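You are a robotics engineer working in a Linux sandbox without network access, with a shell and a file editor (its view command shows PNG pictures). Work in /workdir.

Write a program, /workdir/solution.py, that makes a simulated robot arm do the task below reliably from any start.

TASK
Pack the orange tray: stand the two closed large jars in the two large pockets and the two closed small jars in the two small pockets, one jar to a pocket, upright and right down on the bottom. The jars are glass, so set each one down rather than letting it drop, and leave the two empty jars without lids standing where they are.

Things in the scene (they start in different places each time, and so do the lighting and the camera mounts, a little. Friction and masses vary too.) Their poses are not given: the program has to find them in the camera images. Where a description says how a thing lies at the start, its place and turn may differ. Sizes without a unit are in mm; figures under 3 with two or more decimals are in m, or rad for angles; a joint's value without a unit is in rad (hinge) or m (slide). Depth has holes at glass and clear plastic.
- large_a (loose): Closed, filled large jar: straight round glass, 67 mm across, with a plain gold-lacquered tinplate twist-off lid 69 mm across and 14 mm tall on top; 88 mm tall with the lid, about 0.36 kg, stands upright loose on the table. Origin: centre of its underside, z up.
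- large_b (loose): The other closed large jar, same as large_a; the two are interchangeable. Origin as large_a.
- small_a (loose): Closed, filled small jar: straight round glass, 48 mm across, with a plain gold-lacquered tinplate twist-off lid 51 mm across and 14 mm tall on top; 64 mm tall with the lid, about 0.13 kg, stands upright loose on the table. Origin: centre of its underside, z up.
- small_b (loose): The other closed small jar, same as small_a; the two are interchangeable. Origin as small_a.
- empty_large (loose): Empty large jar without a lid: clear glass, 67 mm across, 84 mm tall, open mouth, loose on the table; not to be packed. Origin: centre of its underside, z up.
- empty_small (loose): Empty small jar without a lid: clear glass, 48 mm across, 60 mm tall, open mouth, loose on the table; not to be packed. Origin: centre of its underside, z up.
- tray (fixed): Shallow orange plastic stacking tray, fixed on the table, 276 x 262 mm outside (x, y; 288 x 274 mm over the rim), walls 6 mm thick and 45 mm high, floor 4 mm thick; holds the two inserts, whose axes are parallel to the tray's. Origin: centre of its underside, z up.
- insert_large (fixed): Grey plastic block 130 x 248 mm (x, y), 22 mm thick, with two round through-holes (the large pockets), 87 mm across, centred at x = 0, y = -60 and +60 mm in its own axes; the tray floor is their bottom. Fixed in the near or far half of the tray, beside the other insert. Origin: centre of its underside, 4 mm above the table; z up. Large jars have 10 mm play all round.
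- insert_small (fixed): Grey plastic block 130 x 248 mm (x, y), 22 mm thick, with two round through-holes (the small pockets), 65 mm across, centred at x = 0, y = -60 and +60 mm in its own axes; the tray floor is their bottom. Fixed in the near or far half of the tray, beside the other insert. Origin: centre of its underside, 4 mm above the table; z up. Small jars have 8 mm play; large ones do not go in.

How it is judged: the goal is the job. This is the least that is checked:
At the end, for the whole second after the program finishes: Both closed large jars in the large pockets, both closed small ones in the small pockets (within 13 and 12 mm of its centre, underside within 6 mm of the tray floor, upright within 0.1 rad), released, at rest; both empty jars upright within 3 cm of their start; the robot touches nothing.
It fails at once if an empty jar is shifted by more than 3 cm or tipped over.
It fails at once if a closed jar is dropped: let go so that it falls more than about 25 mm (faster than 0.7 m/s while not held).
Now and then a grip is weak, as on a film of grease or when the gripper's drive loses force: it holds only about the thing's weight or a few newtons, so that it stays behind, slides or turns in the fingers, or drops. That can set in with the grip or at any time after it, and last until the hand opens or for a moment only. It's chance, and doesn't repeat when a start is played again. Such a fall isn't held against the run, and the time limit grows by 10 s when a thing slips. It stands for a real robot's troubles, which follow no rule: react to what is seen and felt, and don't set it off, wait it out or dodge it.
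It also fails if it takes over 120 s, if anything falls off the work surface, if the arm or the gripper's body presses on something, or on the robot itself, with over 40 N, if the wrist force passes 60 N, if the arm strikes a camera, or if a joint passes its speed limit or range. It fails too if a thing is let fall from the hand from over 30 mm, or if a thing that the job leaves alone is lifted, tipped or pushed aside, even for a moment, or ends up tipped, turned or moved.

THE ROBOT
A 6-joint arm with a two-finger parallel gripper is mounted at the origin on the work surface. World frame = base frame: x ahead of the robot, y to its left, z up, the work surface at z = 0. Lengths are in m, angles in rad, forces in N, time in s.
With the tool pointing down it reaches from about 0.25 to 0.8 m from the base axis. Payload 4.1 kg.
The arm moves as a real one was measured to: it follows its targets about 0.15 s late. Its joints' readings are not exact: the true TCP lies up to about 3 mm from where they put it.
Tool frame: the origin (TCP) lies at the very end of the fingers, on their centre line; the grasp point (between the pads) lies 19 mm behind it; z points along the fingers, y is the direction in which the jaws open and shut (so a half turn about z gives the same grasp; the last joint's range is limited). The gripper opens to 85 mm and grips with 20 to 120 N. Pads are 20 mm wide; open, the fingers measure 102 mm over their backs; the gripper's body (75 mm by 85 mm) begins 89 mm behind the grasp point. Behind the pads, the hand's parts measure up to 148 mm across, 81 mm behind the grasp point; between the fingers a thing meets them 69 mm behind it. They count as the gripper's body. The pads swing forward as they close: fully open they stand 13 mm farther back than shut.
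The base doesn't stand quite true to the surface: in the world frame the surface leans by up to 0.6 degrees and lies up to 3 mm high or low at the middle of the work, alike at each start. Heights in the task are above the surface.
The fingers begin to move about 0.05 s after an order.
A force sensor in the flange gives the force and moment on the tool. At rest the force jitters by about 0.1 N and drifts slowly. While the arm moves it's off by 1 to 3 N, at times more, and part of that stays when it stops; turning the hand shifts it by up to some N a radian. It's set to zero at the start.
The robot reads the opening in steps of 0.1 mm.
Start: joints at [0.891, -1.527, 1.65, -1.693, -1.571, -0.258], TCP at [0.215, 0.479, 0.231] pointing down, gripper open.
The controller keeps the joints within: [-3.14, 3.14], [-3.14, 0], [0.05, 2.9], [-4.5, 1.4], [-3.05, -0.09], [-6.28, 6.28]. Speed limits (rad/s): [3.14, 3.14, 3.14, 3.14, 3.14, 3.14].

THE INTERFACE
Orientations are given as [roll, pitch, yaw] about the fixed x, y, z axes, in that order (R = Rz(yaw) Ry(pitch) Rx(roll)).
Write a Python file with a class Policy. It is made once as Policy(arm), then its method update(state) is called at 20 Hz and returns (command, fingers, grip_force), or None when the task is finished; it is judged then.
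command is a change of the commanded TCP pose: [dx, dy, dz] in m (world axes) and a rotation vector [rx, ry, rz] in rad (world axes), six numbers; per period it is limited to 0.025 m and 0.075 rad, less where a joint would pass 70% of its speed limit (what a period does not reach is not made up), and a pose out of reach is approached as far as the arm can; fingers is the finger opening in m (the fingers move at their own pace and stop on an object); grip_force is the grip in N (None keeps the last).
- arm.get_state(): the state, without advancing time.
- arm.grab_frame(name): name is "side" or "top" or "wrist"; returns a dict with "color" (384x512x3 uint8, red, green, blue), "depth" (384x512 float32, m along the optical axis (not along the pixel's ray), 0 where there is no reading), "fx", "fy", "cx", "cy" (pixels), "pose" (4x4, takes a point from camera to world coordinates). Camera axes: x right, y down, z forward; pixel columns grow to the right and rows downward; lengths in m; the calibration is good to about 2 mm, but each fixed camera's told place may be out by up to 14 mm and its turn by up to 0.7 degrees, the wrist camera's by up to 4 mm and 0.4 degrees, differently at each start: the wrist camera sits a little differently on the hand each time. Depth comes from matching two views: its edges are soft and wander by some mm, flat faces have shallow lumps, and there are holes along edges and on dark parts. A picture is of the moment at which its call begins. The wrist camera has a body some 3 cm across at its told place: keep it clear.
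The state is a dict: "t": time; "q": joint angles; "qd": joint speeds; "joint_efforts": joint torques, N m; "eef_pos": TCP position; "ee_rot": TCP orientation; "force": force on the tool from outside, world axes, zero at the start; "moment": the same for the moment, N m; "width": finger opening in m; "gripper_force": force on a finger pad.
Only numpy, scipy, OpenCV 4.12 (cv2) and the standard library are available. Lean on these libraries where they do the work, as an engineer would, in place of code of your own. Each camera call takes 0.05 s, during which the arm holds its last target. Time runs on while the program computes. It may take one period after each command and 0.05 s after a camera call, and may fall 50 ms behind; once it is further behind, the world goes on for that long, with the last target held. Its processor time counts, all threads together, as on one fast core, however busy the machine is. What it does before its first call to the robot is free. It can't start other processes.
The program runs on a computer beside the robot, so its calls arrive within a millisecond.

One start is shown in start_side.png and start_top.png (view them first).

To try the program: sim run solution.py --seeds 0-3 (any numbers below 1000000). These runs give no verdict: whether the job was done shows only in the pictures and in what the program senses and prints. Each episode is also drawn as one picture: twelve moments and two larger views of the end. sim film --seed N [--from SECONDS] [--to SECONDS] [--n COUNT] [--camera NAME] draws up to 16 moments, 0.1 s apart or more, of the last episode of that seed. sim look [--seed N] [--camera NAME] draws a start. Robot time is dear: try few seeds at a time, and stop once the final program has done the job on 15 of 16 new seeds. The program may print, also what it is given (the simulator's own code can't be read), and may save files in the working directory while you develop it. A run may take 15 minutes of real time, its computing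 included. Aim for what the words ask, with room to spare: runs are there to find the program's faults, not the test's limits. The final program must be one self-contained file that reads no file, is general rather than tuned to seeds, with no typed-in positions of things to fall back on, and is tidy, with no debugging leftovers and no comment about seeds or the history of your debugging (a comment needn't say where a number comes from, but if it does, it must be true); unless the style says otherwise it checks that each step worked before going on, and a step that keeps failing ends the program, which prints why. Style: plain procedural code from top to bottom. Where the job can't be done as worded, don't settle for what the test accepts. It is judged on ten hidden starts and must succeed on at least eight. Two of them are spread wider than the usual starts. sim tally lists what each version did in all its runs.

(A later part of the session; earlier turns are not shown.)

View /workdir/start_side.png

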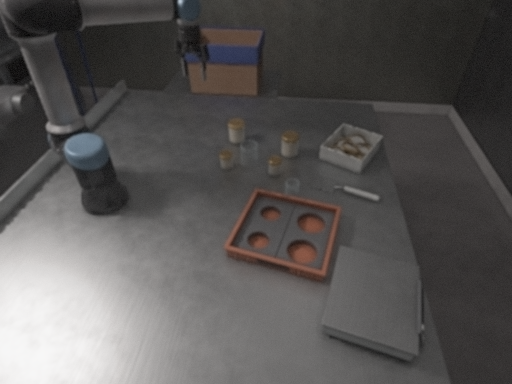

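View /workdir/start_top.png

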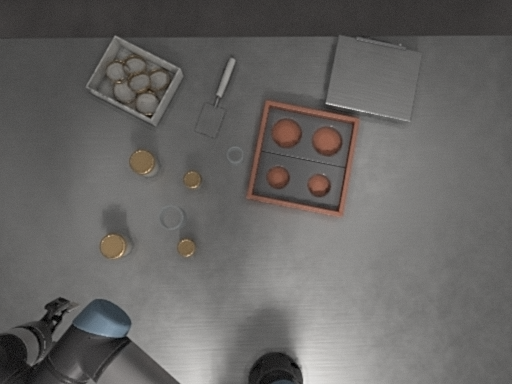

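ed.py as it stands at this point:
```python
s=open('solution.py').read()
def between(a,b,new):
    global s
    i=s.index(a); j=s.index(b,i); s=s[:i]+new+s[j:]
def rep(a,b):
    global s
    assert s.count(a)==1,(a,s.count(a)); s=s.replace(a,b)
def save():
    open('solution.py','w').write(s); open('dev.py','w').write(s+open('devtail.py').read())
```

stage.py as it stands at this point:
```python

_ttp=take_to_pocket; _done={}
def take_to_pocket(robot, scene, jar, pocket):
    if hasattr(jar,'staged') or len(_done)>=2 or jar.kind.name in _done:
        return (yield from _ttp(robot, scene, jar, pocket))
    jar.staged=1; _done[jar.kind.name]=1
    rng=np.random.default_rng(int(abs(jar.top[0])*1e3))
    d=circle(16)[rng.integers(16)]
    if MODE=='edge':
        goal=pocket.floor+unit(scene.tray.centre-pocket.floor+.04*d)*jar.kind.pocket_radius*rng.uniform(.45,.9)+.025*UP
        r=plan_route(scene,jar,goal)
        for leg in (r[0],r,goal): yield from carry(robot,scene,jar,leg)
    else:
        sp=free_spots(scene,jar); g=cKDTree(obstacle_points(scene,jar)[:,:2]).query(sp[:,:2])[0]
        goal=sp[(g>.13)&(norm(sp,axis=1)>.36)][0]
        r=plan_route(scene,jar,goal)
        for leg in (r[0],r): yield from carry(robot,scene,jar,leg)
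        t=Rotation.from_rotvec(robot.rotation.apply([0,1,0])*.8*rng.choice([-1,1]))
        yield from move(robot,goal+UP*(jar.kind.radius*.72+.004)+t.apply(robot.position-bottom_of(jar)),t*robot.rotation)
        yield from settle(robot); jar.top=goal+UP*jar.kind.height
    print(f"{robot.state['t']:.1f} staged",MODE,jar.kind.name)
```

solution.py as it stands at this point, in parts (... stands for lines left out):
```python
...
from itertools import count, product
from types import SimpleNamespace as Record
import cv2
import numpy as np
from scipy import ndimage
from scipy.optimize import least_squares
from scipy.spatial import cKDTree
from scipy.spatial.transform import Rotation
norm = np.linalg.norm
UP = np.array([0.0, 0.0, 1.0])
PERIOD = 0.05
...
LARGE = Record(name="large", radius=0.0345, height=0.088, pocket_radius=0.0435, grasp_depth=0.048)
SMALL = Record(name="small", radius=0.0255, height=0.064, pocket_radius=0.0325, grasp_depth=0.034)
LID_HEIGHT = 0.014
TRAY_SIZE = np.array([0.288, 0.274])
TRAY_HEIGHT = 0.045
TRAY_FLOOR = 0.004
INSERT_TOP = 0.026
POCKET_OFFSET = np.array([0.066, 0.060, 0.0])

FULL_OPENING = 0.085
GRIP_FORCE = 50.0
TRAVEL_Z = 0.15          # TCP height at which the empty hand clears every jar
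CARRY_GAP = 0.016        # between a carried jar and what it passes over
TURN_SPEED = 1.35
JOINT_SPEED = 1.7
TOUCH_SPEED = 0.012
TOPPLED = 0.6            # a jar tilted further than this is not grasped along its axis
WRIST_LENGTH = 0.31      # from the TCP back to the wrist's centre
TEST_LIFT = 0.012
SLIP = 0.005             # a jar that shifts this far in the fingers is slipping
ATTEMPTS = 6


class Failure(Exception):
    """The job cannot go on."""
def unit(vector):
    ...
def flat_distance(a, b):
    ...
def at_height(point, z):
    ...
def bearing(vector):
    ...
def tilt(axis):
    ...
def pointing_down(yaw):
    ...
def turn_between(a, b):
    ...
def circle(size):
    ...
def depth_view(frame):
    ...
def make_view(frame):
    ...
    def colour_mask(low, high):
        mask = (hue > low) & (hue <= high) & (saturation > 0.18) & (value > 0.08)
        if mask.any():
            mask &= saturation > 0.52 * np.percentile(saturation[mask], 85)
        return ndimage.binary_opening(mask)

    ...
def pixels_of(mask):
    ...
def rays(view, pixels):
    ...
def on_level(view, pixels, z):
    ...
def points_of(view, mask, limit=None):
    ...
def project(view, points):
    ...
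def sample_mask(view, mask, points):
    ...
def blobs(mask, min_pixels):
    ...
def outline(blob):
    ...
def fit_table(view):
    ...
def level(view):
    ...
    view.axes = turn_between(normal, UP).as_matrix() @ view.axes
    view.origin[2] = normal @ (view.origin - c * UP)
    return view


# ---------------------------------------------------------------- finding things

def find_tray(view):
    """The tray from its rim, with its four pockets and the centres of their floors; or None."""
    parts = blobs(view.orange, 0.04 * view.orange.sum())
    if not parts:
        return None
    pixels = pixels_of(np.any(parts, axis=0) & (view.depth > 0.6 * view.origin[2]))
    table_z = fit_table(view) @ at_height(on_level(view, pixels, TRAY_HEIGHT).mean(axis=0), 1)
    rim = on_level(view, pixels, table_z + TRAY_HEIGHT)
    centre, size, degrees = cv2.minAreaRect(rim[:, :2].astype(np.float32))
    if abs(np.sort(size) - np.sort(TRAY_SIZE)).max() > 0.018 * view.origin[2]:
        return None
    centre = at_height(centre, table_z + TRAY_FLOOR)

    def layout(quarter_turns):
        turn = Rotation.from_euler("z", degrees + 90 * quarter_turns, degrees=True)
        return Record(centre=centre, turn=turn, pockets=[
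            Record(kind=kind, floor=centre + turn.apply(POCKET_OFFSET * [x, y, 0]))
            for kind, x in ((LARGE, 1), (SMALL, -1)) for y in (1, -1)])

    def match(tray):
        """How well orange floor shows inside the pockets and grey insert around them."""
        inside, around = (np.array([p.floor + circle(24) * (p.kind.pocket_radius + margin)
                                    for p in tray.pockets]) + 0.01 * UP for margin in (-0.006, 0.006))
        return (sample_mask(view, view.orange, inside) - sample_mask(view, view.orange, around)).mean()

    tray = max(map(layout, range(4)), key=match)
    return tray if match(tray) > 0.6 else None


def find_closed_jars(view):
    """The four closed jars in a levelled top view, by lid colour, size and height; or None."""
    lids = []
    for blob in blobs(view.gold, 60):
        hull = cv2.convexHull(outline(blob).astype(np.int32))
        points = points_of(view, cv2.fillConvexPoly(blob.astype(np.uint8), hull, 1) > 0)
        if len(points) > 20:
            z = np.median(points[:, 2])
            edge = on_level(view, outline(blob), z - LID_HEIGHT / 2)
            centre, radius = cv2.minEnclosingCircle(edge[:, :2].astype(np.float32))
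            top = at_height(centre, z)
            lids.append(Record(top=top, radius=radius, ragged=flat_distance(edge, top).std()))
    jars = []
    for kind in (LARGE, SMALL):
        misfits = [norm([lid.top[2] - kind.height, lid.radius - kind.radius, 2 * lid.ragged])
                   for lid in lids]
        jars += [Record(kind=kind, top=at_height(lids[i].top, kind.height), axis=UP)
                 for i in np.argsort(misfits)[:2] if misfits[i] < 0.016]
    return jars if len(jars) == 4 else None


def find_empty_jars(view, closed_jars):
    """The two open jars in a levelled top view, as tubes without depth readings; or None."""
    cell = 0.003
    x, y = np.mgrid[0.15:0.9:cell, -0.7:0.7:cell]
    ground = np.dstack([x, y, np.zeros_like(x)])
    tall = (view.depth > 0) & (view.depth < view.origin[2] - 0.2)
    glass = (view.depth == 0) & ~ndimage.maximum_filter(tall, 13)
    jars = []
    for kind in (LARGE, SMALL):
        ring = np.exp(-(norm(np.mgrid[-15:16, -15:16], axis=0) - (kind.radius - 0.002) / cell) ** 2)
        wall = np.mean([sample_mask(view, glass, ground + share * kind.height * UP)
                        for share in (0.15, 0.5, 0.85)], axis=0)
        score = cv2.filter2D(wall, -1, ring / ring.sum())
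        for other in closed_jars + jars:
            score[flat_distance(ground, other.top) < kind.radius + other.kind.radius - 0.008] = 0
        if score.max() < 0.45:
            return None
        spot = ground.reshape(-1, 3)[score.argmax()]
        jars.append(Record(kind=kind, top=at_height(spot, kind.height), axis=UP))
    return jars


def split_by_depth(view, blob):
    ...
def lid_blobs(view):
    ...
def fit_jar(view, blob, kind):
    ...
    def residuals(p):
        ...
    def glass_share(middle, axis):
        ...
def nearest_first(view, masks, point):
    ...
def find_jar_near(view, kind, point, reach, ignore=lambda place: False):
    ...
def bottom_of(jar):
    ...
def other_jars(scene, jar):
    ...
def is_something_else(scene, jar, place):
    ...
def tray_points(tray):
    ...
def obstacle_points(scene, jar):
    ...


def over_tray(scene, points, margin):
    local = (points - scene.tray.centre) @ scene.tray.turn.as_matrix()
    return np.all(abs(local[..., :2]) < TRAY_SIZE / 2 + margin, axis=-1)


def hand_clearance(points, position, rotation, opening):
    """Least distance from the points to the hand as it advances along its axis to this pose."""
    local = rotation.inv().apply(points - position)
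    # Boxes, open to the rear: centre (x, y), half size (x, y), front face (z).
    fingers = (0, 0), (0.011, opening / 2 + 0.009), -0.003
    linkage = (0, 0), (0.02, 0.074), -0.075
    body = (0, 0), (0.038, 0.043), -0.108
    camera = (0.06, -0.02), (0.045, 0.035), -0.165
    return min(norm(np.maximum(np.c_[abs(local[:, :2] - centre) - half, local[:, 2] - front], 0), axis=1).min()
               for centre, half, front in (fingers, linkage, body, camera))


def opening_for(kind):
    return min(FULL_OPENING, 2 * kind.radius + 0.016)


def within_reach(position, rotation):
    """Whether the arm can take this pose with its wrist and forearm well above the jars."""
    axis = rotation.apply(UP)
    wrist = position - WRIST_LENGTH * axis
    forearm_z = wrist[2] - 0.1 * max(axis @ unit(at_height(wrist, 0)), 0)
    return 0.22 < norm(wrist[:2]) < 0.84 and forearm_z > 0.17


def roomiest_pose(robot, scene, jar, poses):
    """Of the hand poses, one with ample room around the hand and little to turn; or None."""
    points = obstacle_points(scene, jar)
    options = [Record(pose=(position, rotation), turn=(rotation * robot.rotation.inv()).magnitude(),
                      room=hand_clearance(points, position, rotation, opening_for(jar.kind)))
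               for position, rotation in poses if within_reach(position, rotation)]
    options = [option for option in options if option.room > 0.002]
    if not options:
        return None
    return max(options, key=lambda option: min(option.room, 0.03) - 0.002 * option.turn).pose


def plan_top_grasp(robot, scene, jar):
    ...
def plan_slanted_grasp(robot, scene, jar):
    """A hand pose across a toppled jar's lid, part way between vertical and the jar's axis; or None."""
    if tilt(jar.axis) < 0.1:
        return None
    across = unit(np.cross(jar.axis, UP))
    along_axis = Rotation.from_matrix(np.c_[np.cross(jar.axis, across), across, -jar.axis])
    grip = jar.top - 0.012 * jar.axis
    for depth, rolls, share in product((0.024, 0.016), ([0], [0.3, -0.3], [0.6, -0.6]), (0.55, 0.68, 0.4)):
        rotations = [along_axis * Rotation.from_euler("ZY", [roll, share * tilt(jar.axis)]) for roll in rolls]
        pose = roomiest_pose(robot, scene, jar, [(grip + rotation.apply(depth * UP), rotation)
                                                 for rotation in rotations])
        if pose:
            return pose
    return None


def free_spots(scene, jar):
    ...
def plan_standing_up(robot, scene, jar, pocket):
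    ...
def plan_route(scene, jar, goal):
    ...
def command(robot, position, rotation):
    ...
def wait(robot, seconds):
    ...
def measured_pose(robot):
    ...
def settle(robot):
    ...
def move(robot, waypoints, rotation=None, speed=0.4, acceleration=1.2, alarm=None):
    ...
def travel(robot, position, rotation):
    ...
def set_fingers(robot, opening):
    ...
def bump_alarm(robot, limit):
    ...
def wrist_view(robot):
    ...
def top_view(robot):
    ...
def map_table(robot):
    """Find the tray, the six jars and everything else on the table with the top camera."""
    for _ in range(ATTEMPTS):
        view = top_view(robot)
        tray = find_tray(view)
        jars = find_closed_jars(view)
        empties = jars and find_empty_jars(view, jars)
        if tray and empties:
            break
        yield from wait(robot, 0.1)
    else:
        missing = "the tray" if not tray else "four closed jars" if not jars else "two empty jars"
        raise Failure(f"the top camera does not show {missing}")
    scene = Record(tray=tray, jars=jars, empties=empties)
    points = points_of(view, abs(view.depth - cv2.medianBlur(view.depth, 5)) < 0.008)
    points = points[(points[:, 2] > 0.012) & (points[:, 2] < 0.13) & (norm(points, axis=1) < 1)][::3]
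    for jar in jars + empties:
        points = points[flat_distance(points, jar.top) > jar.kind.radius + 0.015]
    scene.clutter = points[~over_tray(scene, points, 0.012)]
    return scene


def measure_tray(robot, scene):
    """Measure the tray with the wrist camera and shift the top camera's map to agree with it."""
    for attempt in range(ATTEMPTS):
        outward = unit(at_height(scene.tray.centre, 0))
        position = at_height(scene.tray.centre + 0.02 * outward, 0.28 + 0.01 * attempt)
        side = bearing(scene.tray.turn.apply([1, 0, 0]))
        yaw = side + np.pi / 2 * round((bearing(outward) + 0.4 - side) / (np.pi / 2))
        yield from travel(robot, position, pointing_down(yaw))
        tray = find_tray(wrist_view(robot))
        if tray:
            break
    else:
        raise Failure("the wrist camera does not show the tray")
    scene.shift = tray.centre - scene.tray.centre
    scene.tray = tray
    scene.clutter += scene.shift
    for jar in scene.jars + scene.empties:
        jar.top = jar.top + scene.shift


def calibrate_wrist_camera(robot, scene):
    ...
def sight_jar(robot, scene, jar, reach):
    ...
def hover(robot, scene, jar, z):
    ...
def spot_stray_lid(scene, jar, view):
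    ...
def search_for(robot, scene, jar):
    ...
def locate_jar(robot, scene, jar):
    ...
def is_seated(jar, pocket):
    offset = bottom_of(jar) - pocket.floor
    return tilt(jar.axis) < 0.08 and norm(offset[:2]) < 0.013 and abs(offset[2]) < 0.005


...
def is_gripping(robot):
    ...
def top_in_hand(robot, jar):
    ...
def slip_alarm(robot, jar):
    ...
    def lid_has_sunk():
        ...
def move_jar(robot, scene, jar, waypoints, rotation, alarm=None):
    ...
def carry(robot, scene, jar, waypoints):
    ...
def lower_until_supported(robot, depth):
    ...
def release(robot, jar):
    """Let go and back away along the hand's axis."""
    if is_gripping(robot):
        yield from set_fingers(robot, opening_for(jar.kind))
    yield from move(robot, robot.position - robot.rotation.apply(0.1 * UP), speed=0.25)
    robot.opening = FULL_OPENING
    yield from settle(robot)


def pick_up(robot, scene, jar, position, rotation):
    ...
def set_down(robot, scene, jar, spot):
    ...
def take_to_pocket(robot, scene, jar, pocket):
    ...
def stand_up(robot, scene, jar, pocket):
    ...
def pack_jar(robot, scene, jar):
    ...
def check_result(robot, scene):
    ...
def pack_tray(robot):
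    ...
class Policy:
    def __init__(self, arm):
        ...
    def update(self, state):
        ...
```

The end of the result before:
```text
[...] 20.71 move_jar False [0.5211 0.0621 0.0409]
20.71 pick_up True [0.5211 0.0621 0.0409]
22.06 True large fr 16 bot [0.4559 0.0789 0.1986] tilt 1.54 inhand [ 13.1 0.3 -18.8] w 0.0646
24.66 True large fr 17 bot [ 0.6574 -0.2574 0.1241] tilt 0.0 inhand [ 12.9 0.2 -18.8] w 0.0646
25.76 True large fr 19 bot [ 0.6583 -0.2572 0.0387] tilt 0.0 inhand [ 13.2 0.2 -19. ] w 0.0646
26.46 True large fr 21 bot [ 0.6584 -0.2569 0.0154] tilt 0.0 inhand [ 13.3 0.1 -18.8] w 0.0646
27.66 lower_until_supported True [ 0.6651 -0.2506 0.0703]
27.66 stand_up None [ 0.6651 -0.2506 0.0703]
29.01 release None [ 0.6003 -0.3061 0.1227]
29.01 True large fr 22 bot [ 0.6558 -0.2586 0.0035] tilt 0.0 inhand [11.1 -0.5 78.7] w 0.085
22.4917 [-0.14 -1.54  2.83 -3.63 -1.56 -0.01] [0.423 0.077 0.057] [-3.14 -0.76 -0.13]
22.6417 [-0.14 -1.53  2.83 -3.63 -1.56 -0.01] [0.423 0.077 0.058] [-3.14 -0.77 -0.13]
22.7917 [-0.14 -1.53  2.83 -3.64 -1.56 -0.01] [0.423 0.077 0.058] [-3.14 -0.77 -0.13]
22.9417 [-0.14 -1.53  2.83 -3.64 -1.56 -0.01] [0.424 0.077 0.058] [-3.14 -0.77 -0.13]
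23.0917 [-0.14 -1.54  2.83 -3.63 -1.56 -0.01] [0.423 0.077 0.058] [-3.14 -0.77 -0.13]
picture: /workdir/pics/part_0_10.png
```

```bash
cd /workdir; python3 - <<'E'
from ed import *
between('def within_reach','def roomiest_pose','''def within_reach(position, rotation):
    """Whether the arm can take this pose and back out: forearm high, elbow neither folded nor straight."""
    axis = rotation.apply(UP)
    for backed_off in (0, RETREAT):
        wrist = position - (WRIST_LENGTH + backed_off) * axis
        if norm(wrist[:2]) < 0.23:
            return False
        heading = bearing(wrist) - np.arcsin(WRIST_SIDE_OFFSET / norm(wrist[:2]))
        side = np.array([-np.sin(heading), np.cos(heading), 0])
        forearm_end = wrist - WRIST_SIDE_OFFSET * side - WRIST_LINK * unit(np.cross(axis, side))
        if forearm_end[2] < 0.17 or not 0.2 < norm(forearm_end - SHOULDER_HEIGHT * UP) < 0.8:
            return False
    return True


''')
rep("WRIST_LENGTH = 0.31      # from the TCP back to the wrist's centre\n","RETREAT = 0.1\n")
rep("FULL_OPENING = 0.085\n","""SHOULDER_HEIGHT = 0.163
WRIST_SIDE_OFFSET = 0.133
WRIST_LINK = 0.1         # from the forearm's end to the wrist's centre
WRIST_LENGTH = 0.31      # from the wrist's centre to the TCP
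FULL_OPENING = 0.085

""")
rep('robot.rotation.apply(0.1 * UP)','robot.rotation.apply(RETREAT * UP)')
rep('def hand_clearance(points, position, rotation, opening):','def hand_clearance(points, position, rotation, kind):')
rep('(0.011, opening / 2 + 0.009), -0.003','(0.011, opening_for(kind) / 2 + 0.009), -0.013 * (2 * kind.radius / FULL_OPENING) ** 3')
rep('rotation, opening_for(jar.kind)))','rotation, jar.kind))')
between('    grip = jar.top - 0.012','        rotations = [along','''    for rolls, depth, below_top, share in product(([0], [0.35, -0.35]), (0.024, 0.016),
                                                  (0.012, 0.028, jar.kind.height / 2), (0.55, 0.68, 0.4, 0.85)):
        grip = jar.top - below_top * jar.axis
''')
rep("across a toppled jar's lid,","across a toppled jar,")
rep('abs(offset[2]) < 0.005','-0.01 < offset[2] < 0.006')
save()
E
sed -i 's/\*.8\*rng.choice(\[-1,1\]))/*.8); t=t if within_reach(goal+.05*UP,t*robot.rotation) else t.inv()/' stage.py
(cat dev.py stage.py; echo "MODE='edge'") > dev_e.py; (cat dev.py stage.py; echo "MODE='lie'") > dev_l.py
sim run dev_e.py --seeds 7,11,13 | head -80; sim run dev_l.py --seeds 14 | head -80
```

```text
seed 7: ran (89.13 s, 0.18 s of it while the program computed)
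  peaks (forces smoothed over 0.04 s; joint_speed as a share of its limit): {'wrist_N': 21.92, 'joint_speed': 0.61}
  printed:
    log 9f52
    14.3 staged edge large
    no jar in frame 16
    no jar in frame 17
    A large jar is not in a pocket yet; trying again.
    no jar in frame 18
    no jar in frame 19
    32.7 large [-0.5  1.  -2.4]
    44.5 large [-0.5 -0.5 -1.8]
    55.6 staged edge small
    A small jar is not in a pocket yet; trying again.
    70.3 small [ 0.7 -0.6 -0.6]
    83.7 small [-0.1  0.4 -1.2]
    All four closed jars stand in their pockets; the empty jars are where they were.
seed 11: ran (78.41 s, 0.16 s of it while the program computed)
  peaks (forces smoothed over 0.04 s; joint_speed as a share of its limit): {'wrist_N': 17.45, 'joint_speed': 0.56}
  printed:
    log 7b0e
    13.3 staged edge large
    A large jar is not in a pocket yet; trying again.
    30.4 large [-1.2  2.6 -0.3]
    38.4 staged edge small
    A small jar is not in a pocket yet; trying again.
    50.7 small [-0.8  0.7 -1.4]
    61.6 small [-1.2  0.1 -1.4]
    74.5 large [ 0.5 -1.3 -0.9]
    All four closed jars stand in their pockets; the empty jars are where they were.
seed 13: ran (94.89 s, 0.19 s of it while the program computed)
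  peaks (forces smoothed over 0.04 s; joint_speed as a share of its limit): {'wrist_N': 11.85, 'joint_speed': 0.47}
  printed:
    log 9717
    14.5 staged edge small
    A small jar is not in a pocket yet; trying again.
    no jar in frame 17
    28.5 small [ 1.1 -0.1 -1.1]
    The grip on a small jar did not hold.
    A small jar is not in a pocket yet; trying again.
    46.7 small [-0.1 -0.2 -1. ]
    57.1 staged edge large
    A large jar is not in a pocket yet; trying again.
    The grip on a large jar did not hold.
    A large jar is not in a pocket yet; trying again.
    75.2 large [ 1.   0.4 -2.2]
    89.5 large [-0.6  0.2 -1.7]
    All four closed jars stand in their pockets; the empty jars are where they were.
seed 7 drawn, picture: /workdir/pics/film_25_7.png
seed 11 drawn, picture: /workdir/pics/film_25_11.png
seed 13 drawn, picture: /workdir/pics/film_25_13.png
3 run
seed 14: ran (97.48 s, 0.18 s of it while the program computed)
  peaks (forces smoothed over 0.04 s; joint_speed as a share of its limit): {'wrist_N': 21.03, 'joint_speed': 0.69}
  printed:
    log 49a5
    15.8 staged lie small
    A small jar is not in a pocket yet; trying again.
    34.4 small [-0.6 -1.7 -1.7]
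    46.7 staged lie large
    no jar in frame 40
    no jar in frame 41
    A large jar is not in a pocket yet; trying again.
    no jar in frame 42
    67.2 large [ 2.1  2.2 -0.4]
    80.9 small [-0.3 -0.5 -0.9]
    93.6 large [-0.5 -0.6 -0.5]
    All four closed jars stand in their pockets; the empty jars are where they were.
seed 14 drawn, picture: /workdir/pics/film_26_14.png
1 run
```

```bash
cd /workdir; cat > probe2.py <<'E'
import pickle,os
class Policy:
    def __init__(s, arm): s.arm=arm
    def update(s, st):
        pickle.dump(s.arm.grab_frame('top'),open(f'/workdir/data/top_{os.urandom(3).hex()}.pkl','wb'))
E
sim run probe2.py --seeds 100-129 | tail -1; cat > t6.py <<'E'
import pickle,glob
src=open('solution.py').read().replace("        if score.max() <","        SC.append(round(float(score.max()),2))\n        if score.max() <").replace("        jars += [Record(kind=kind, top=at_height(lids","        SC.append((np.sort(misfits)[:3]*1000).round(1))\n        jars += [Record(kind=kind, top=at_height(lids").replace("    return tray if match","    SC.append(round(float(match(tray)),2));SC.append(round(float(sorted(map(match,map(layout,range(4))))[-2]),2));SC.append(((np.sort(size) - np.sort(TRAY_SIZE))*1000).round(0))\n    return tray if match")
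SC=[];exec(src)
ims=[]
for p in sorted(glob.glob('data/top_*')):
    f=pickle.load(open(p,'rb')); SC.clear()
    rb=Record(arm=Record(grab_frame=lambda n:f),position=np.array([.2,.4,.2]),rotation=pointing_down(0),opening=0)
    c=f['color'][...,::-1].copy(); v=top_view(rb)
    try: next(map_table(rb)); print('FAIL',p,*SC)
    except StopIteration as e:
        sc=e.value; room=[]
        for j in sc.jars+sc.empties: cv2.polylines(c,[project(v,j.top+circle(20)*j.kind.radius).round().astype(np.int32)],True,(0,255,0))
        used=[];zs=[]
        for j in sorted(sc.jars,key=lambda j:flat_distance(j.top,sc.tray.centre)):
            g=plan_top_grasp(rb,sc,j); room.append(g and round(1000*hand_clearance(obstacle_points(sc,j),*g,j.kind)))
            pk=max([q for q in sc.tray.pockets if q.kind is j.kind and id(q) not in used],key=lambda q:flat_distance(q.floor,j.top)); used.append(id(pk))
            r=plan_route(sc,j,pk.floor); cv2.polylines(c,[project(v,r).astype(np.int32)],False,(255,128,0)); 
            zs.append((round(r[0,2]*1000),round(1000*min(flat_distance(r,o.top).min()-o.kind.radius-j.kind.radius for o in sc.empties)))); j.top=pk.floor+UP*j.kind.height
        print(*SC,room,zs)
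    ims.append(c[20:330,40:500])
cv2.imwrite('m.png',np.vstack([np.hstack(ims[i:i+5]) for i in range(0,30,5)]))
E
python3 t6.py
```

View /workdir/m.png

```text
30 run
0.98 0.46 [7. 7.] [ 3.   4.5 26.7] [ 2.1  4.  23. ] 0.79 0.74 [102, 30, 98, 36] [(61, 108), (61, 53), (61, 55), (61, 56)]
0.97 0.44 [6. 5.] [ 2.8  4.4 27. ] [ 2.3  3.9 23. ] 0.68 0.74 [40, 34, 31, 30] [(61, 49), (61, 61), (61, 57), (61, 55)]
0.81 0.39 [8. 1.] [ 3.9  4.  29.6] [ 6.4  7.4 22.9] 0.8 0.67 [47, 31, 30, 34] [(61, 114), (61, 55), (61, 30), (61, 40)]
0.64 0.42 [7. 2.] [ 4.6  4.7 29.8] [ 4.8  5.7 23.9] 0.82 0.63 [36, 35, 31, 32] [(61, 48), (61, 47), (61, 29), (61, 56)]
0.95 0.4 [9. 6.] [ 4.4  5.1 29. ] [ 5.1  7.5 22.8] 0.84 0.77 [35, 33, 35, 30] [(61, 200), (61, 133), (61, 29), (61, 100)]
0.9 0.47 [8. 5.] [ 3.7  4.3 28.5] [ 3.5  3.9 22.4] 0.86 0.55 [34, 29, 25, 33] [(61, 38), (61, 77), (61, 50), (61, 79)]
0.99 0.41 [6. 6.] [ 4.2  4.3 28.6] [ 3.7  5.1 22.6] 0.83 0.75 [49, 47, 73, 43] [(61, 183), (61, 222), (61, 90), (61, 58)]
0.94 0.45 [ 4. -0.] [ 4.1  4.1 29.7] [ 5.2  5.5 22.4] 0.62 0.75 [40, 30, 36, 24] [(61, 70), (61, 159), (61, 53), (61, 87)]
1.0 0.47 [9. 7.] [ 3.   3.2 27.2] [ 3.4  5.  23.4] 0.79 0.77 [35, 37, 30, 31] [(61, 167), (61, 109), (61, 226), (61, 69)]
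0.99 0.45 [9. 6.] [ 3.6  4.5 27.7] [ 2.7  3.4 23.1] 0.81 0.66 [32, 38, 31, 33] [(61, 43), (61, 39), (61, 111), (61, 44)]
1.0 0.43 [4. 5.] [ 2.8  4.4 27.5] [ 2.9  3.7 24.9] 0.74 0.67 [23, 31, 30, 31] [(61, 36), (61, 179), (61, 38), (61, 56)]
0.9 0.43 [10.  4.] [ 4.2  4.7 26.1] [ 3.2  6.  22.7] 0.82 0.71 [62, 40, 30, 30] [(61, 180), (61, 125), (61, 44), (61, 52)]
1.0 0.47 [4. 3.] [ 4.7  5.1 29.4] [ 6.3  7.7 22.7] 0.83 0.76 [34, 36, 32, 31] [(61, 172), (61, 62), (61, 23), (61, 27)]
0.96 0.44 [8. 4.] [ 2.3  3.5 27.5] [ 2.5  3.8 22.9] 0.83 0.79 [36, 32, 100, 25] [(61, 238), (61, 32), (61, 170), (61, 32)]
0.97 0.45 [7. 8.] [ 4.1  4.8 27.5] [ 3.1  7.  22.7] 0.84 0.69 [30, 35, 30, 22] [(61, 27), (61, 56), (61, 29), (61, 35)]
1.0 0.4 [4. 3.] [ 2.6  3.6 26.3] [ 3.3  6.2 22.6] 0.76 0.5 [33, 31, 32, 32] [(61, 53), (61, 77), (61, 56), (61, 56)]
0.71 0.36 [11.  4.] [ 4.1  5.6 29.2] [ 4.9  6.3 23.5] 0.79 0.76 [32, 35, 140, 33] [(61, 219), (61, 122), (61, 238), (61, 48)]
0.94 0.45 [9. 9.] [ 3.3  3.4 28.5] [ 3.8  4.2 23.5] 0.65 0.75 [35, 37, 31, 33] [(61, 121), (61, 104), (61, 29), (61, 66)]
0.92 0.4 [10.  6.] [ 3.5  4.  26.5] [ 2.7  4.8 23.8] 0.85 0.77 [38, 36, 42, 32] [(61, 162), (61, 54), (61, 182), (61, 53)]
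0.97 0.4 [8. 7.] [ 2.6  2.7 27.6] [ 2.8  4.1 23.7] 0.86 0.76 [30, 35, 30, 30] [(61, 249), (61, 116), (61, 62), (61, 39)]
0.97 0.38 [5. 4.] [ 3.   5.7 27.5] [ 2.9  4.2 22.4] 0.8 0.74 [35, 32, 37, 30] [(61, 183), (61, 103), (61, 32), (61, 160)]
1.0 0.41 [6. 7.] [ 4.2  5.  30.1] [ 5.1  7.  22.1] 0.84 0.75 [30, 38, 33, 32] [(61, 215), (61, 121), (61, 102), (61, 53)]
0.7 0.43 [1. 5.] [ 4.9  5.  29.1] [ 5.   5.1 23.5] 0.78 0.76 [32, 32, 37, 31] [(61, 55), (61, 49), (61, 79), (61, 45)]
0.62 0.49 [6. 5.] [ 3.8  4.6 29.4] [ 4.6  5.6 24.4] 0.85 0.77 [45, 44, 38, 33] [(61, 186), (61, 62), (61, 33), (61, 118)]
0.95 0.48 [ 9. 11.] [ 5.6  5.9 28.7] [ 4.5  4.5 23.7] 0.85 0.73 [49, 39, 30, 35] [(61, 142), (61, 57), (61, 116), (61, 33)]
FAIL data/top_b40b5d.pkl [ 3.3  3.4 29.4] [ 4.1  4.6 23.3] 0.84 0.67
0.88 0.45 [ 4. -0.] [ 3.4  4.3 28.1] [ 3.2  7.2 23.1] 0.82 0.68 [30, 51, 102, 31] [(61, 345), (61, 169), (61, 207), (61, 29)]
1.0 0.41 [4. 7.] [ 5.5  6.9 29.4] [ 4.6  7.  22. ] 0.59 0.72 [28, 32, 33, 31] [(61, 155), (61, 47), (61, 60), (61, 66)]
0.98 0.4 [5. 5.] [ 2.7  3.4 27.5] [ 3.7  4.3 23.6] 0.84 0.66 [27, 32, 34, 26] [(61, 183), (61, 54), (61, 124), (61, 38)]
0.95 0.46 [5. 6.] [ 3.2  5.2 27.4] [ 2.7  5.4 22.2] 0.79 0.67 [36, 30, 52, 31] [(61, 34), (61, 57), (61, 76), (61, 61)]
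```

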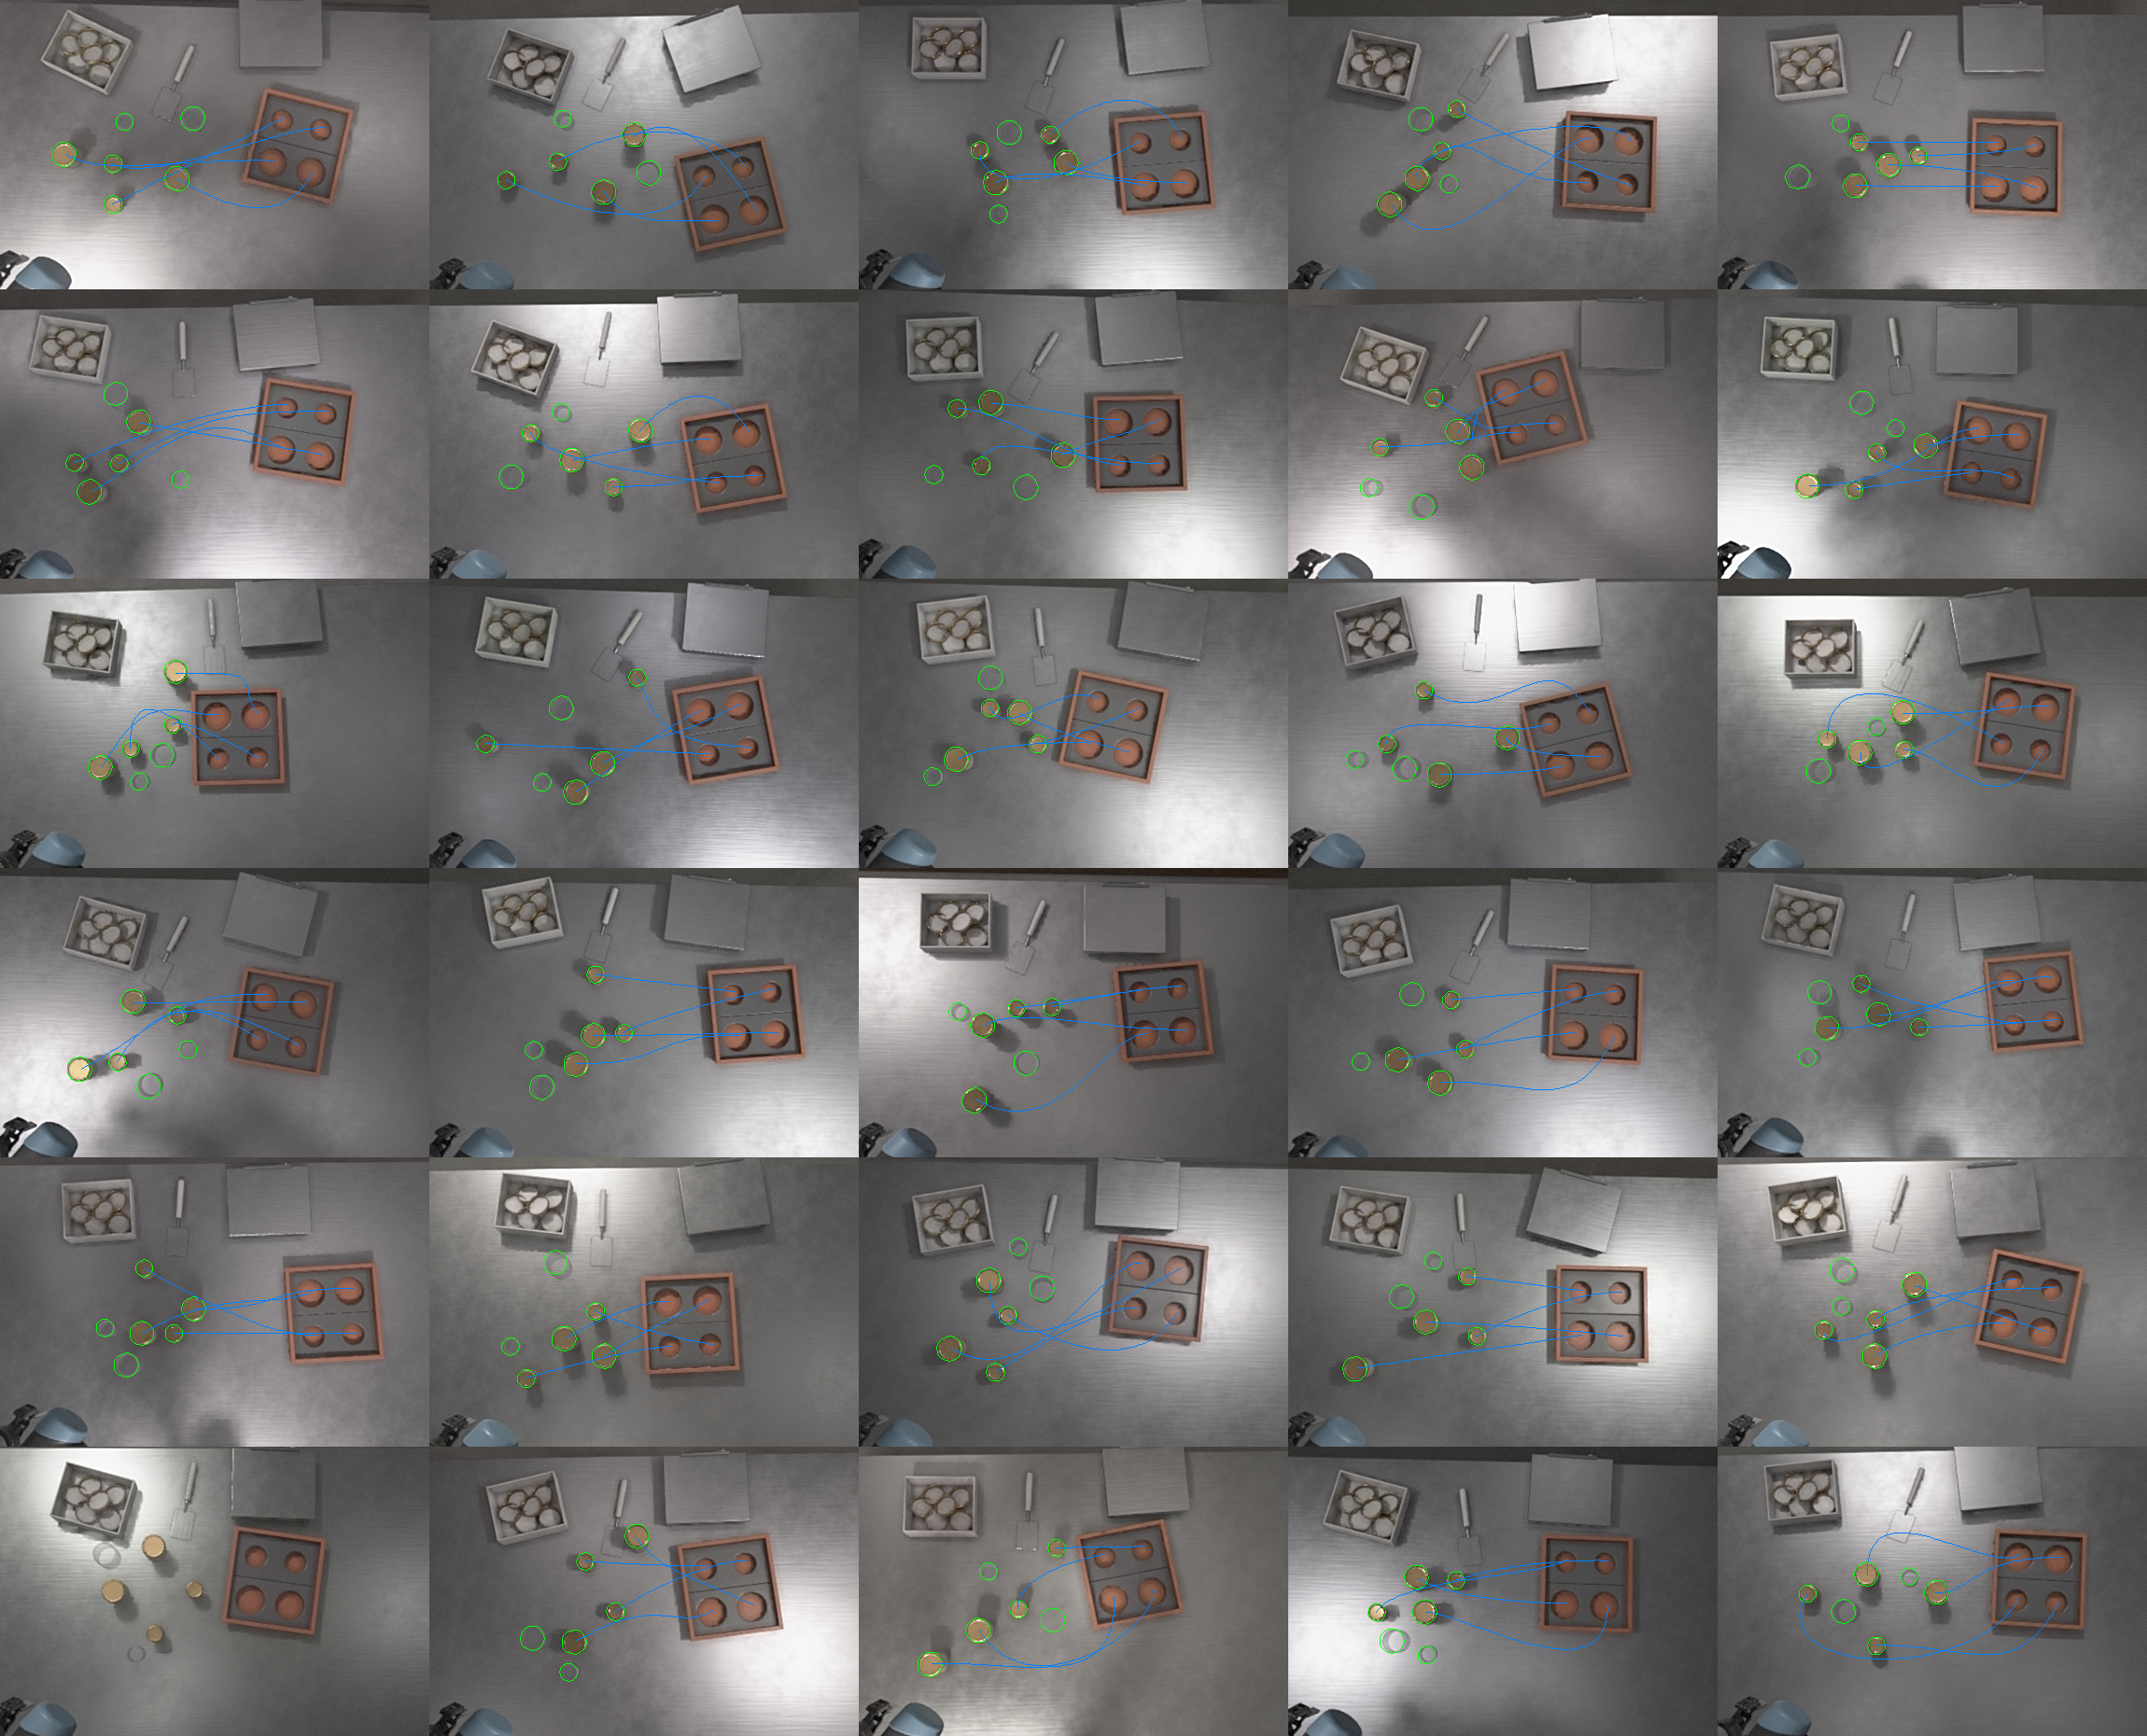

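```bash
cd /workdir; cat > t7.py <<'E'
from solution import *
import pickle,glob
P=sorted(glob.glob('data/top_*'));o=[]
for i in (25,23,3,22):
    f=pickle.load(open(P[i],'rb'));v=make_view(f);c=f['color'][...,::-1]
    H=cv2.cvtColor(cv2.GaussianBlur(f['color'],(3,3),0),cv2.COLOR_RGB2HSV)
    o.append(np.vstack([cv2.resize(x[90:270,250:430],None,fx=2.2,fy=2.2,interpolation=0) for x in (c,c*v.orange[...,None],cv2.applyColorMap(H[...,1],cv2.COLORMAP_TURBO))]))
    print(np.percentile(H[v.orange],[1,10,50,90],axis=0).T)
cv2.imwrite('m.png',np.hstack(o))
E
python3 t7.py
```

View /workdir/m.png

```text
[[  5.   7.   8.  11.]
 [ 56.  62.  83. 112.]
 [ 38.  42.  74. 125.]]
[[  8.   8.   9.   9.]
 [ 50.  59.  80.  95.]
 [ 56.  75. 140. 170.]]
[[  8.    8.    9.    9.2]
 [ 61.   71.   95.  116. ]
 [ 46.   58.  117.  144. ]]
[[  5.    6.    7.    7. ]
 [ 47.   53.   70.   86. ]
 [ 61.   75.7 126.  154. ]]
```

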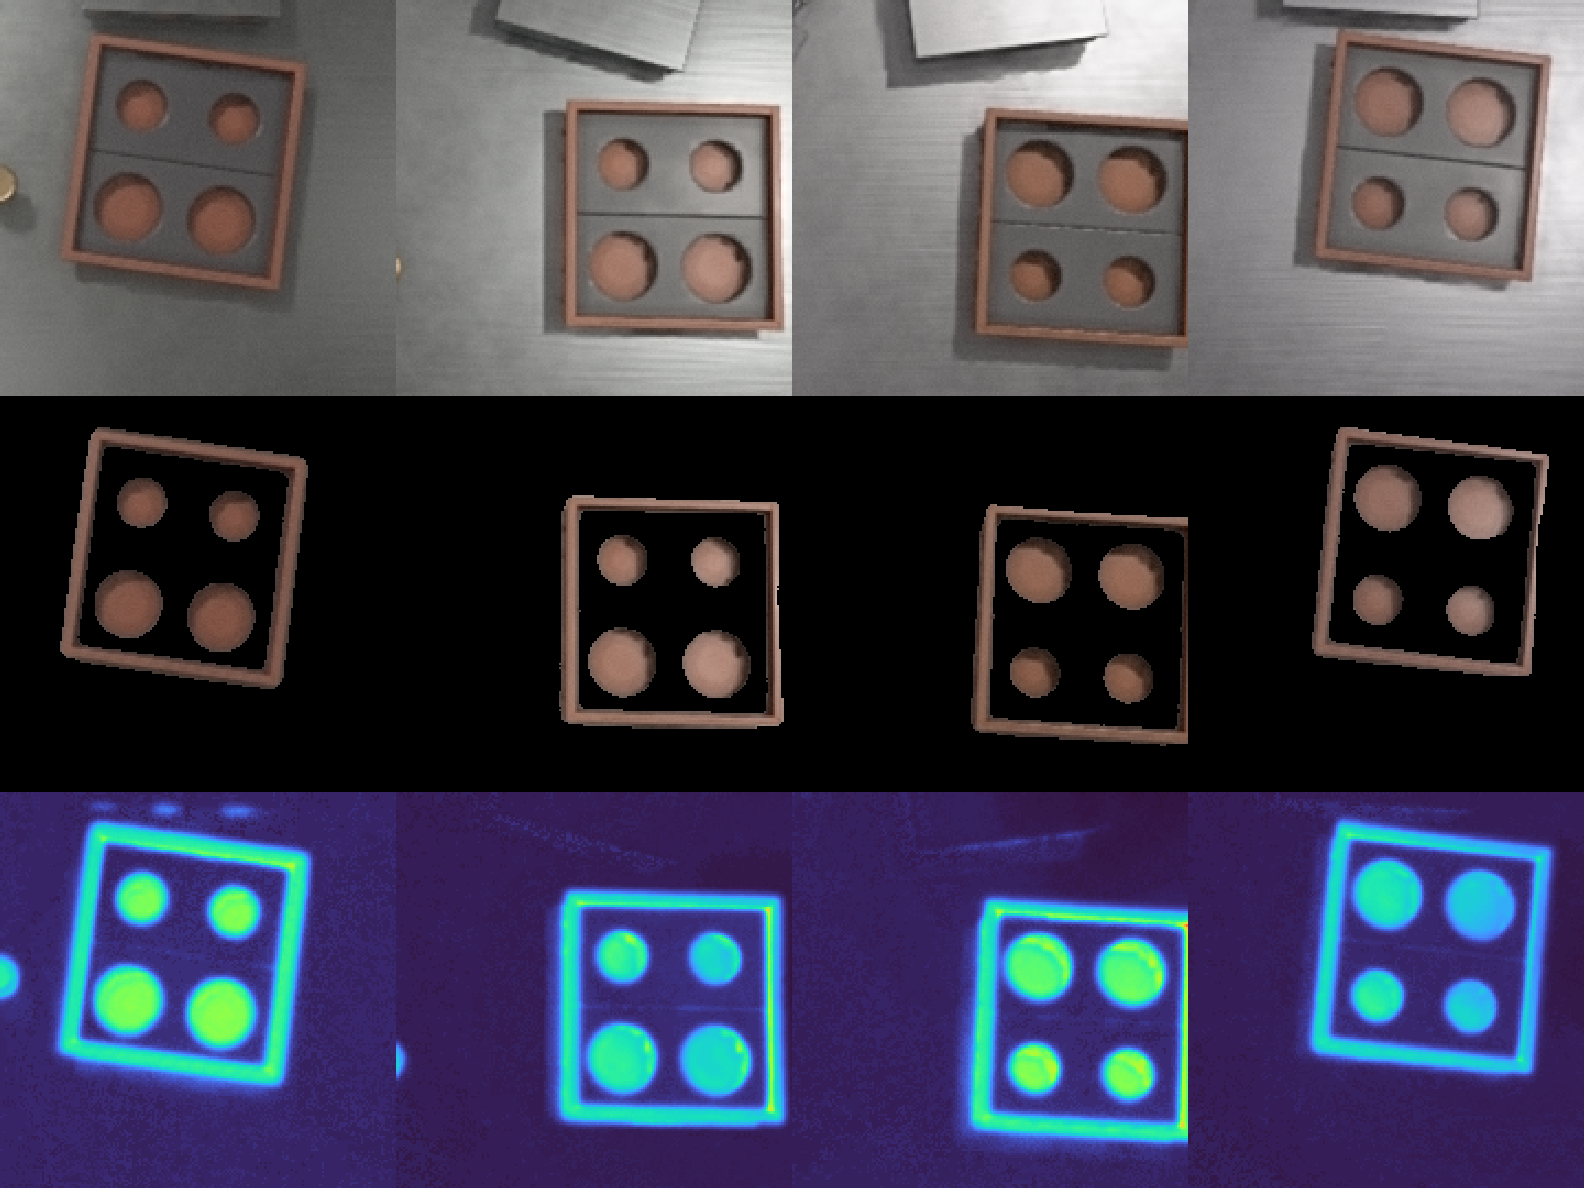

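```bash
cd /workdir; python3 - <<'E'
from ed import *
between('def find_tray','    table_z =','''def find_tray(view, min_match):
    """The tray from its rim, with its four pockets and the centres of their floors; or None."""
    pixels = pixels_of(view.orange & (view.depth > 0))
    points = points_of(view, view.orange)
    on_table = (abs(points[:, 2] - TRAY_HEIGHT / 2) < 0.045) & (norm(points, axis=1) < 1)
    if on_table.sum() < 300:
        return None
    on_tray = on_table & (flat_distance(points, np.median(points[on_table], axis=0)) < 0.27)
    labels = ndimage.label(view.orange)[0][pixels[:, 1], pixels[:, 0]]
    pixels = pixels[on_tray & (np.bincount(labels, on_tray)[labels] > 0.04 * on_tray.sum())]
''')
rep('match(tray) > 0.6','match(tray) > min_match')
rep('tray = find_tray(view)','tray = find_tray(view, min_match=0.3)')
rep('find_tray(wrist_view(robot))','find_tray(wrist_view(robot), min_match=0.6)')
rep('saturation > 0.18','saturation > 0.15')
rep('score.max() < 0.45','score.max() < 0.33')
rep('over_tray(scene, points, 0.012)','over_tray(scene, points, 0.015)')
save()
E
python3 t6.py | cut -c1-80; cat > t8.py <<'E'
exec(open('t6.py').read().split('ims=')[0])
for p in sorted(glob.glob('data/f_*_3.pkl')):
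    SC.clear(); v=make_view(pickle.load(open(p,'rb'))[2]); t=find_tray(v,.6)
    P=points_of(v,v.depth>0); px=pixels_of(v.depth>0); low=P[:,2]<t.centre[2]+.018; U=on_level(v,px,t.centre[2]+.020)
    print(*SC,[((U[low&(flat_distance(U,k.floor)<.055)].mean(0)-k.floor)[:2]*1000).round(1).tolist() for k in t.pockets])
import numpy as np
fm=[]
for p in sorted(glob.glob('data/top_*')):
    v=level(make_view(pickle.load(open(p,'rb')))); J=find_closed_jars(v); E=find_empty_jars(v,J); SC.clear(); find_empty_jars(v,J+E); fm.append(SC[0])
print(fm)
E
python3 t8.py
```

```text
0.98 0.47 [7. 7.] [ 3.   4.6 26.7] [ 2.3  4.4 23. ] 0.79 0.74 [101, 31, 98, 110]
0.98 0.44 [6. 5.] [ 2.8  4.3 27. ] [ 2.2  3.9 22.9] 0.67 0.74 [40, 31, 31, 30] [
0.83 0.39 [8. 1.] [ 3.9  3.9 29.5] [ 6.4  7.3 23. ] 0.8 0.67 [47, 31, 32, 34] [(
0.65 0.42 [7. 2.] [ 4.6  4.7 29.8] [ 4.7  5.7 23.9] 0.82 0.62 [36, 34, 31, 32] [
0.95 0.4 [9. 6.] [ 4.4  5.1 29. ] [ 5.1  7.5 22.7] 0.83 0.77 [34, 33, 35, 30] [(
0.9 0.47 [8. 5.] [ 3.8  4.4 28.6] [ 3.6  4.  22.3] 0.86 0.55 [34, 24, 33, 46] [(
0.99 0.4 [6. 6.] [ 4.2  4.4 28.5] [ 3.6  5.1 22.8] 0.83 0.75 [50, 47, 35, 43] [(
0.94 0.45 [ 4. -0.] [ 4.1  4.1 29.8] [ 5.2  5.5 22.4] 0.63 0.75 [40, 32, 37, 27]
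1.0 0.47 [9. 8.] [ 2.9  3.2 27.1] [ 3.3  5.  23.5] 0.78 0.78 [35, 37, 30, 31] [(
0.99 0.45 [9. 6.] [ 3.5  4.4 27.7] [ 2.7  3.4 23. ] 0.81 0.67 [32, 37, 31, 31] [
1.0 0.43 [4. 5.] [ 2.8  4.4 27.5] [ 2.9  3.8 24.8] 0.74 0.66 [23, 34, 30, 32] [(
0.9 0.43 [10.  4.] [ 4.2  4.7 26.2] [ 3.3  6.1 22.7] 0.82 0.71 [62, 40, 31, 32] 
1.0 0.47 [4. 3.] [ 4.7  5.7 29.4] [ 6.3  7.7 23.1] 0.83 0.76 [34, 36, 25, 34] [(
0.94 0.45 [8. 4.] [ 2.3  3.4 27.4] [ 2.5  3.7 23. ] 0.82 0.79 [35, 32, 101, 25] 
0.97 0.45 [7. 8.] [ 4.1  4.8 27.5] [ 3.1  7.  22.7] 0.84 0.69 [30, 35, 30, 22] [
1.0 0.4 [4. 3.] [ 2.9  3.6 26.2] [ 3.2  6.3 22.8] 0.77 0.51 [33, 36, 32, 35] [(6
0.73 0.36 [11.  4.] [ 3.9  5.5 29.1] [ 4.8  6.2 23.6] 0.8 0.75 [31, 36, 143, 30]
0.94 0.43 [9. 9.] [ 3.3  3.4 28.5] [ 3.8  4.3 23.5] 0.65 0.75 [35, 37, 31, 33] [
0.92 0.39 [10.  6.] [ 3.5  4.  26.5] [ 2.7  4.9 23.7] 0.85 0.77 [38, 39, 42, 29]
0.97 0.4 [8. 7.] [ 2.8  2.8 27.7] [ 2.9  4.2 23.7] 0.86 0.76 [30, 32, 30, 30] [(
0.97 0.38 [5. 4.] [ 3.   5.6 27.5] [ 2.8  4.1 22.4] 0.8 0.74 [35, 32, 29, 30] [(
1.0 0.41 [6. 7.] [ 4.4  5.  30.1] [ 5.1  7.  22.3] 0.84 0.75 [30, 37, 32, 32] [(
0.72 0.43 [2. 7.] [ 4.9  5.1 29.2] [ 5.1  5.2 23.5] 0.78 0.75 [32, 30, 37, 35] [
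0.62 0.49 [6. 5.] [ 3.8  4.5 29.4] [ 4.6  5.6 24.4] 0.85 0.78 [45, 44, 38, 31] [
0.95 0.48 [ 9. 10.] [ 5.6  5.8 28.7] [ 4.5  4.5 23.6] 0.85 0.73 [49, 39, 30, 35]
1.0 0.45 [5. 8.] [ 3.4  3.5 29.5] [ 4.2  4.7 23.2] 0.84 0.67 [45, 37, 30, 33] [(
0.86 0.45 [ 5. -0.] [ 3.5  4.4 28.2] [ 3.3  7.3 23.1] 0.83 0.69 [36, 51, 101, 31
1.0 0.42 [4. 8.] [ 5.5  7.1 29.4] [ 4.5  6.9 22.3] 0.59 0.73 [28, 32, 30, 31] [(
0.98 0.4 [5. 5.] [ 2.7  3.4 27.4] [ 3.7  4.3 23.6] 0.83 0.67 [27, 32, 32, 26] [(
0.95 0.46 [5. 6.] [ 3.2  5.2 27.4] [ 2.7  5.4 22.2] 0.79 0.67 [36, 30, 52, 31] [
0.93 0.4 [4. 3.] [[1.4, 0.0], [5.7, -4.7], [1.1, 0.4], [1.4, -0.6]]
0.91 0.44 [1. 2.] [[1.1, -0.3], [5.6, -2.9], [1.3, 0.8], [-0.2, -1.4]]
1.0 0.43 [ 0. -0.] [[1.3, -0.9], [1.9, 0.0], [2.9, -3.2], [1.8, 0.1]]
0.98 0.45 [ 2. -0.] [[2.6, 1.3], [6.2, -1.8], [1.5, 1.3], [1.5, 0.1]]
0.99 0.38 [1. 1.] [[2.2, 0.4], [2.2, 2.3], [4.4, -1.7], [3.1, 1.5]]
0.9 0.47 [ 0. -0.] [[0.7, -0.5], [1.7, -4.2], [0.5, 1.0], [-0.5, -0.3]]
1.0 0.42 [-1.  0.] [[1.1, 0.2], [1.2, 2.1], [2.6, -2.0], [1.1, 0.7]]
0.97 0.4 [-1.  1.] [[1.1, 0.5], [1.5, 1.4], [3.8, -5.1], [1.6, 1.4]]
0.99 0.38 [1. 1.] [[1.6, 0.2], [2.5, 2.1], [4.4, -1.6], [3.2, 2.0]]
0.99 0.38 [1. 1.] [[2.2, 0.4], [2.2, 2.3], [4.4, -1.7], [3.1, 1.5]]
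0.9 0.46 [ 0. -0.] [[0.5, -0.4], [1.4, -4.0], [0.4, 1.0], [-0.2, -0.3]]
0.97 0.39 [-1.  1.] [[0.8, 0.2], [1.6, 1.3], [4.9, -4.6], [1.5, 1.2]]
[0.18, 0.2, 0.23, 0.22, 0.22, 0.23, 0.21, 0.17, 0.18, 0.21, 0.24, 0.2, 0.27, 0.24, 0.25, 0.19, 0.25, 0.18, 0.24, 0.25, 0.28, 0.23, 0.17, 0.22, 0.29, 0.26, 0.25, 0.17, 0.27, 0.24]
```

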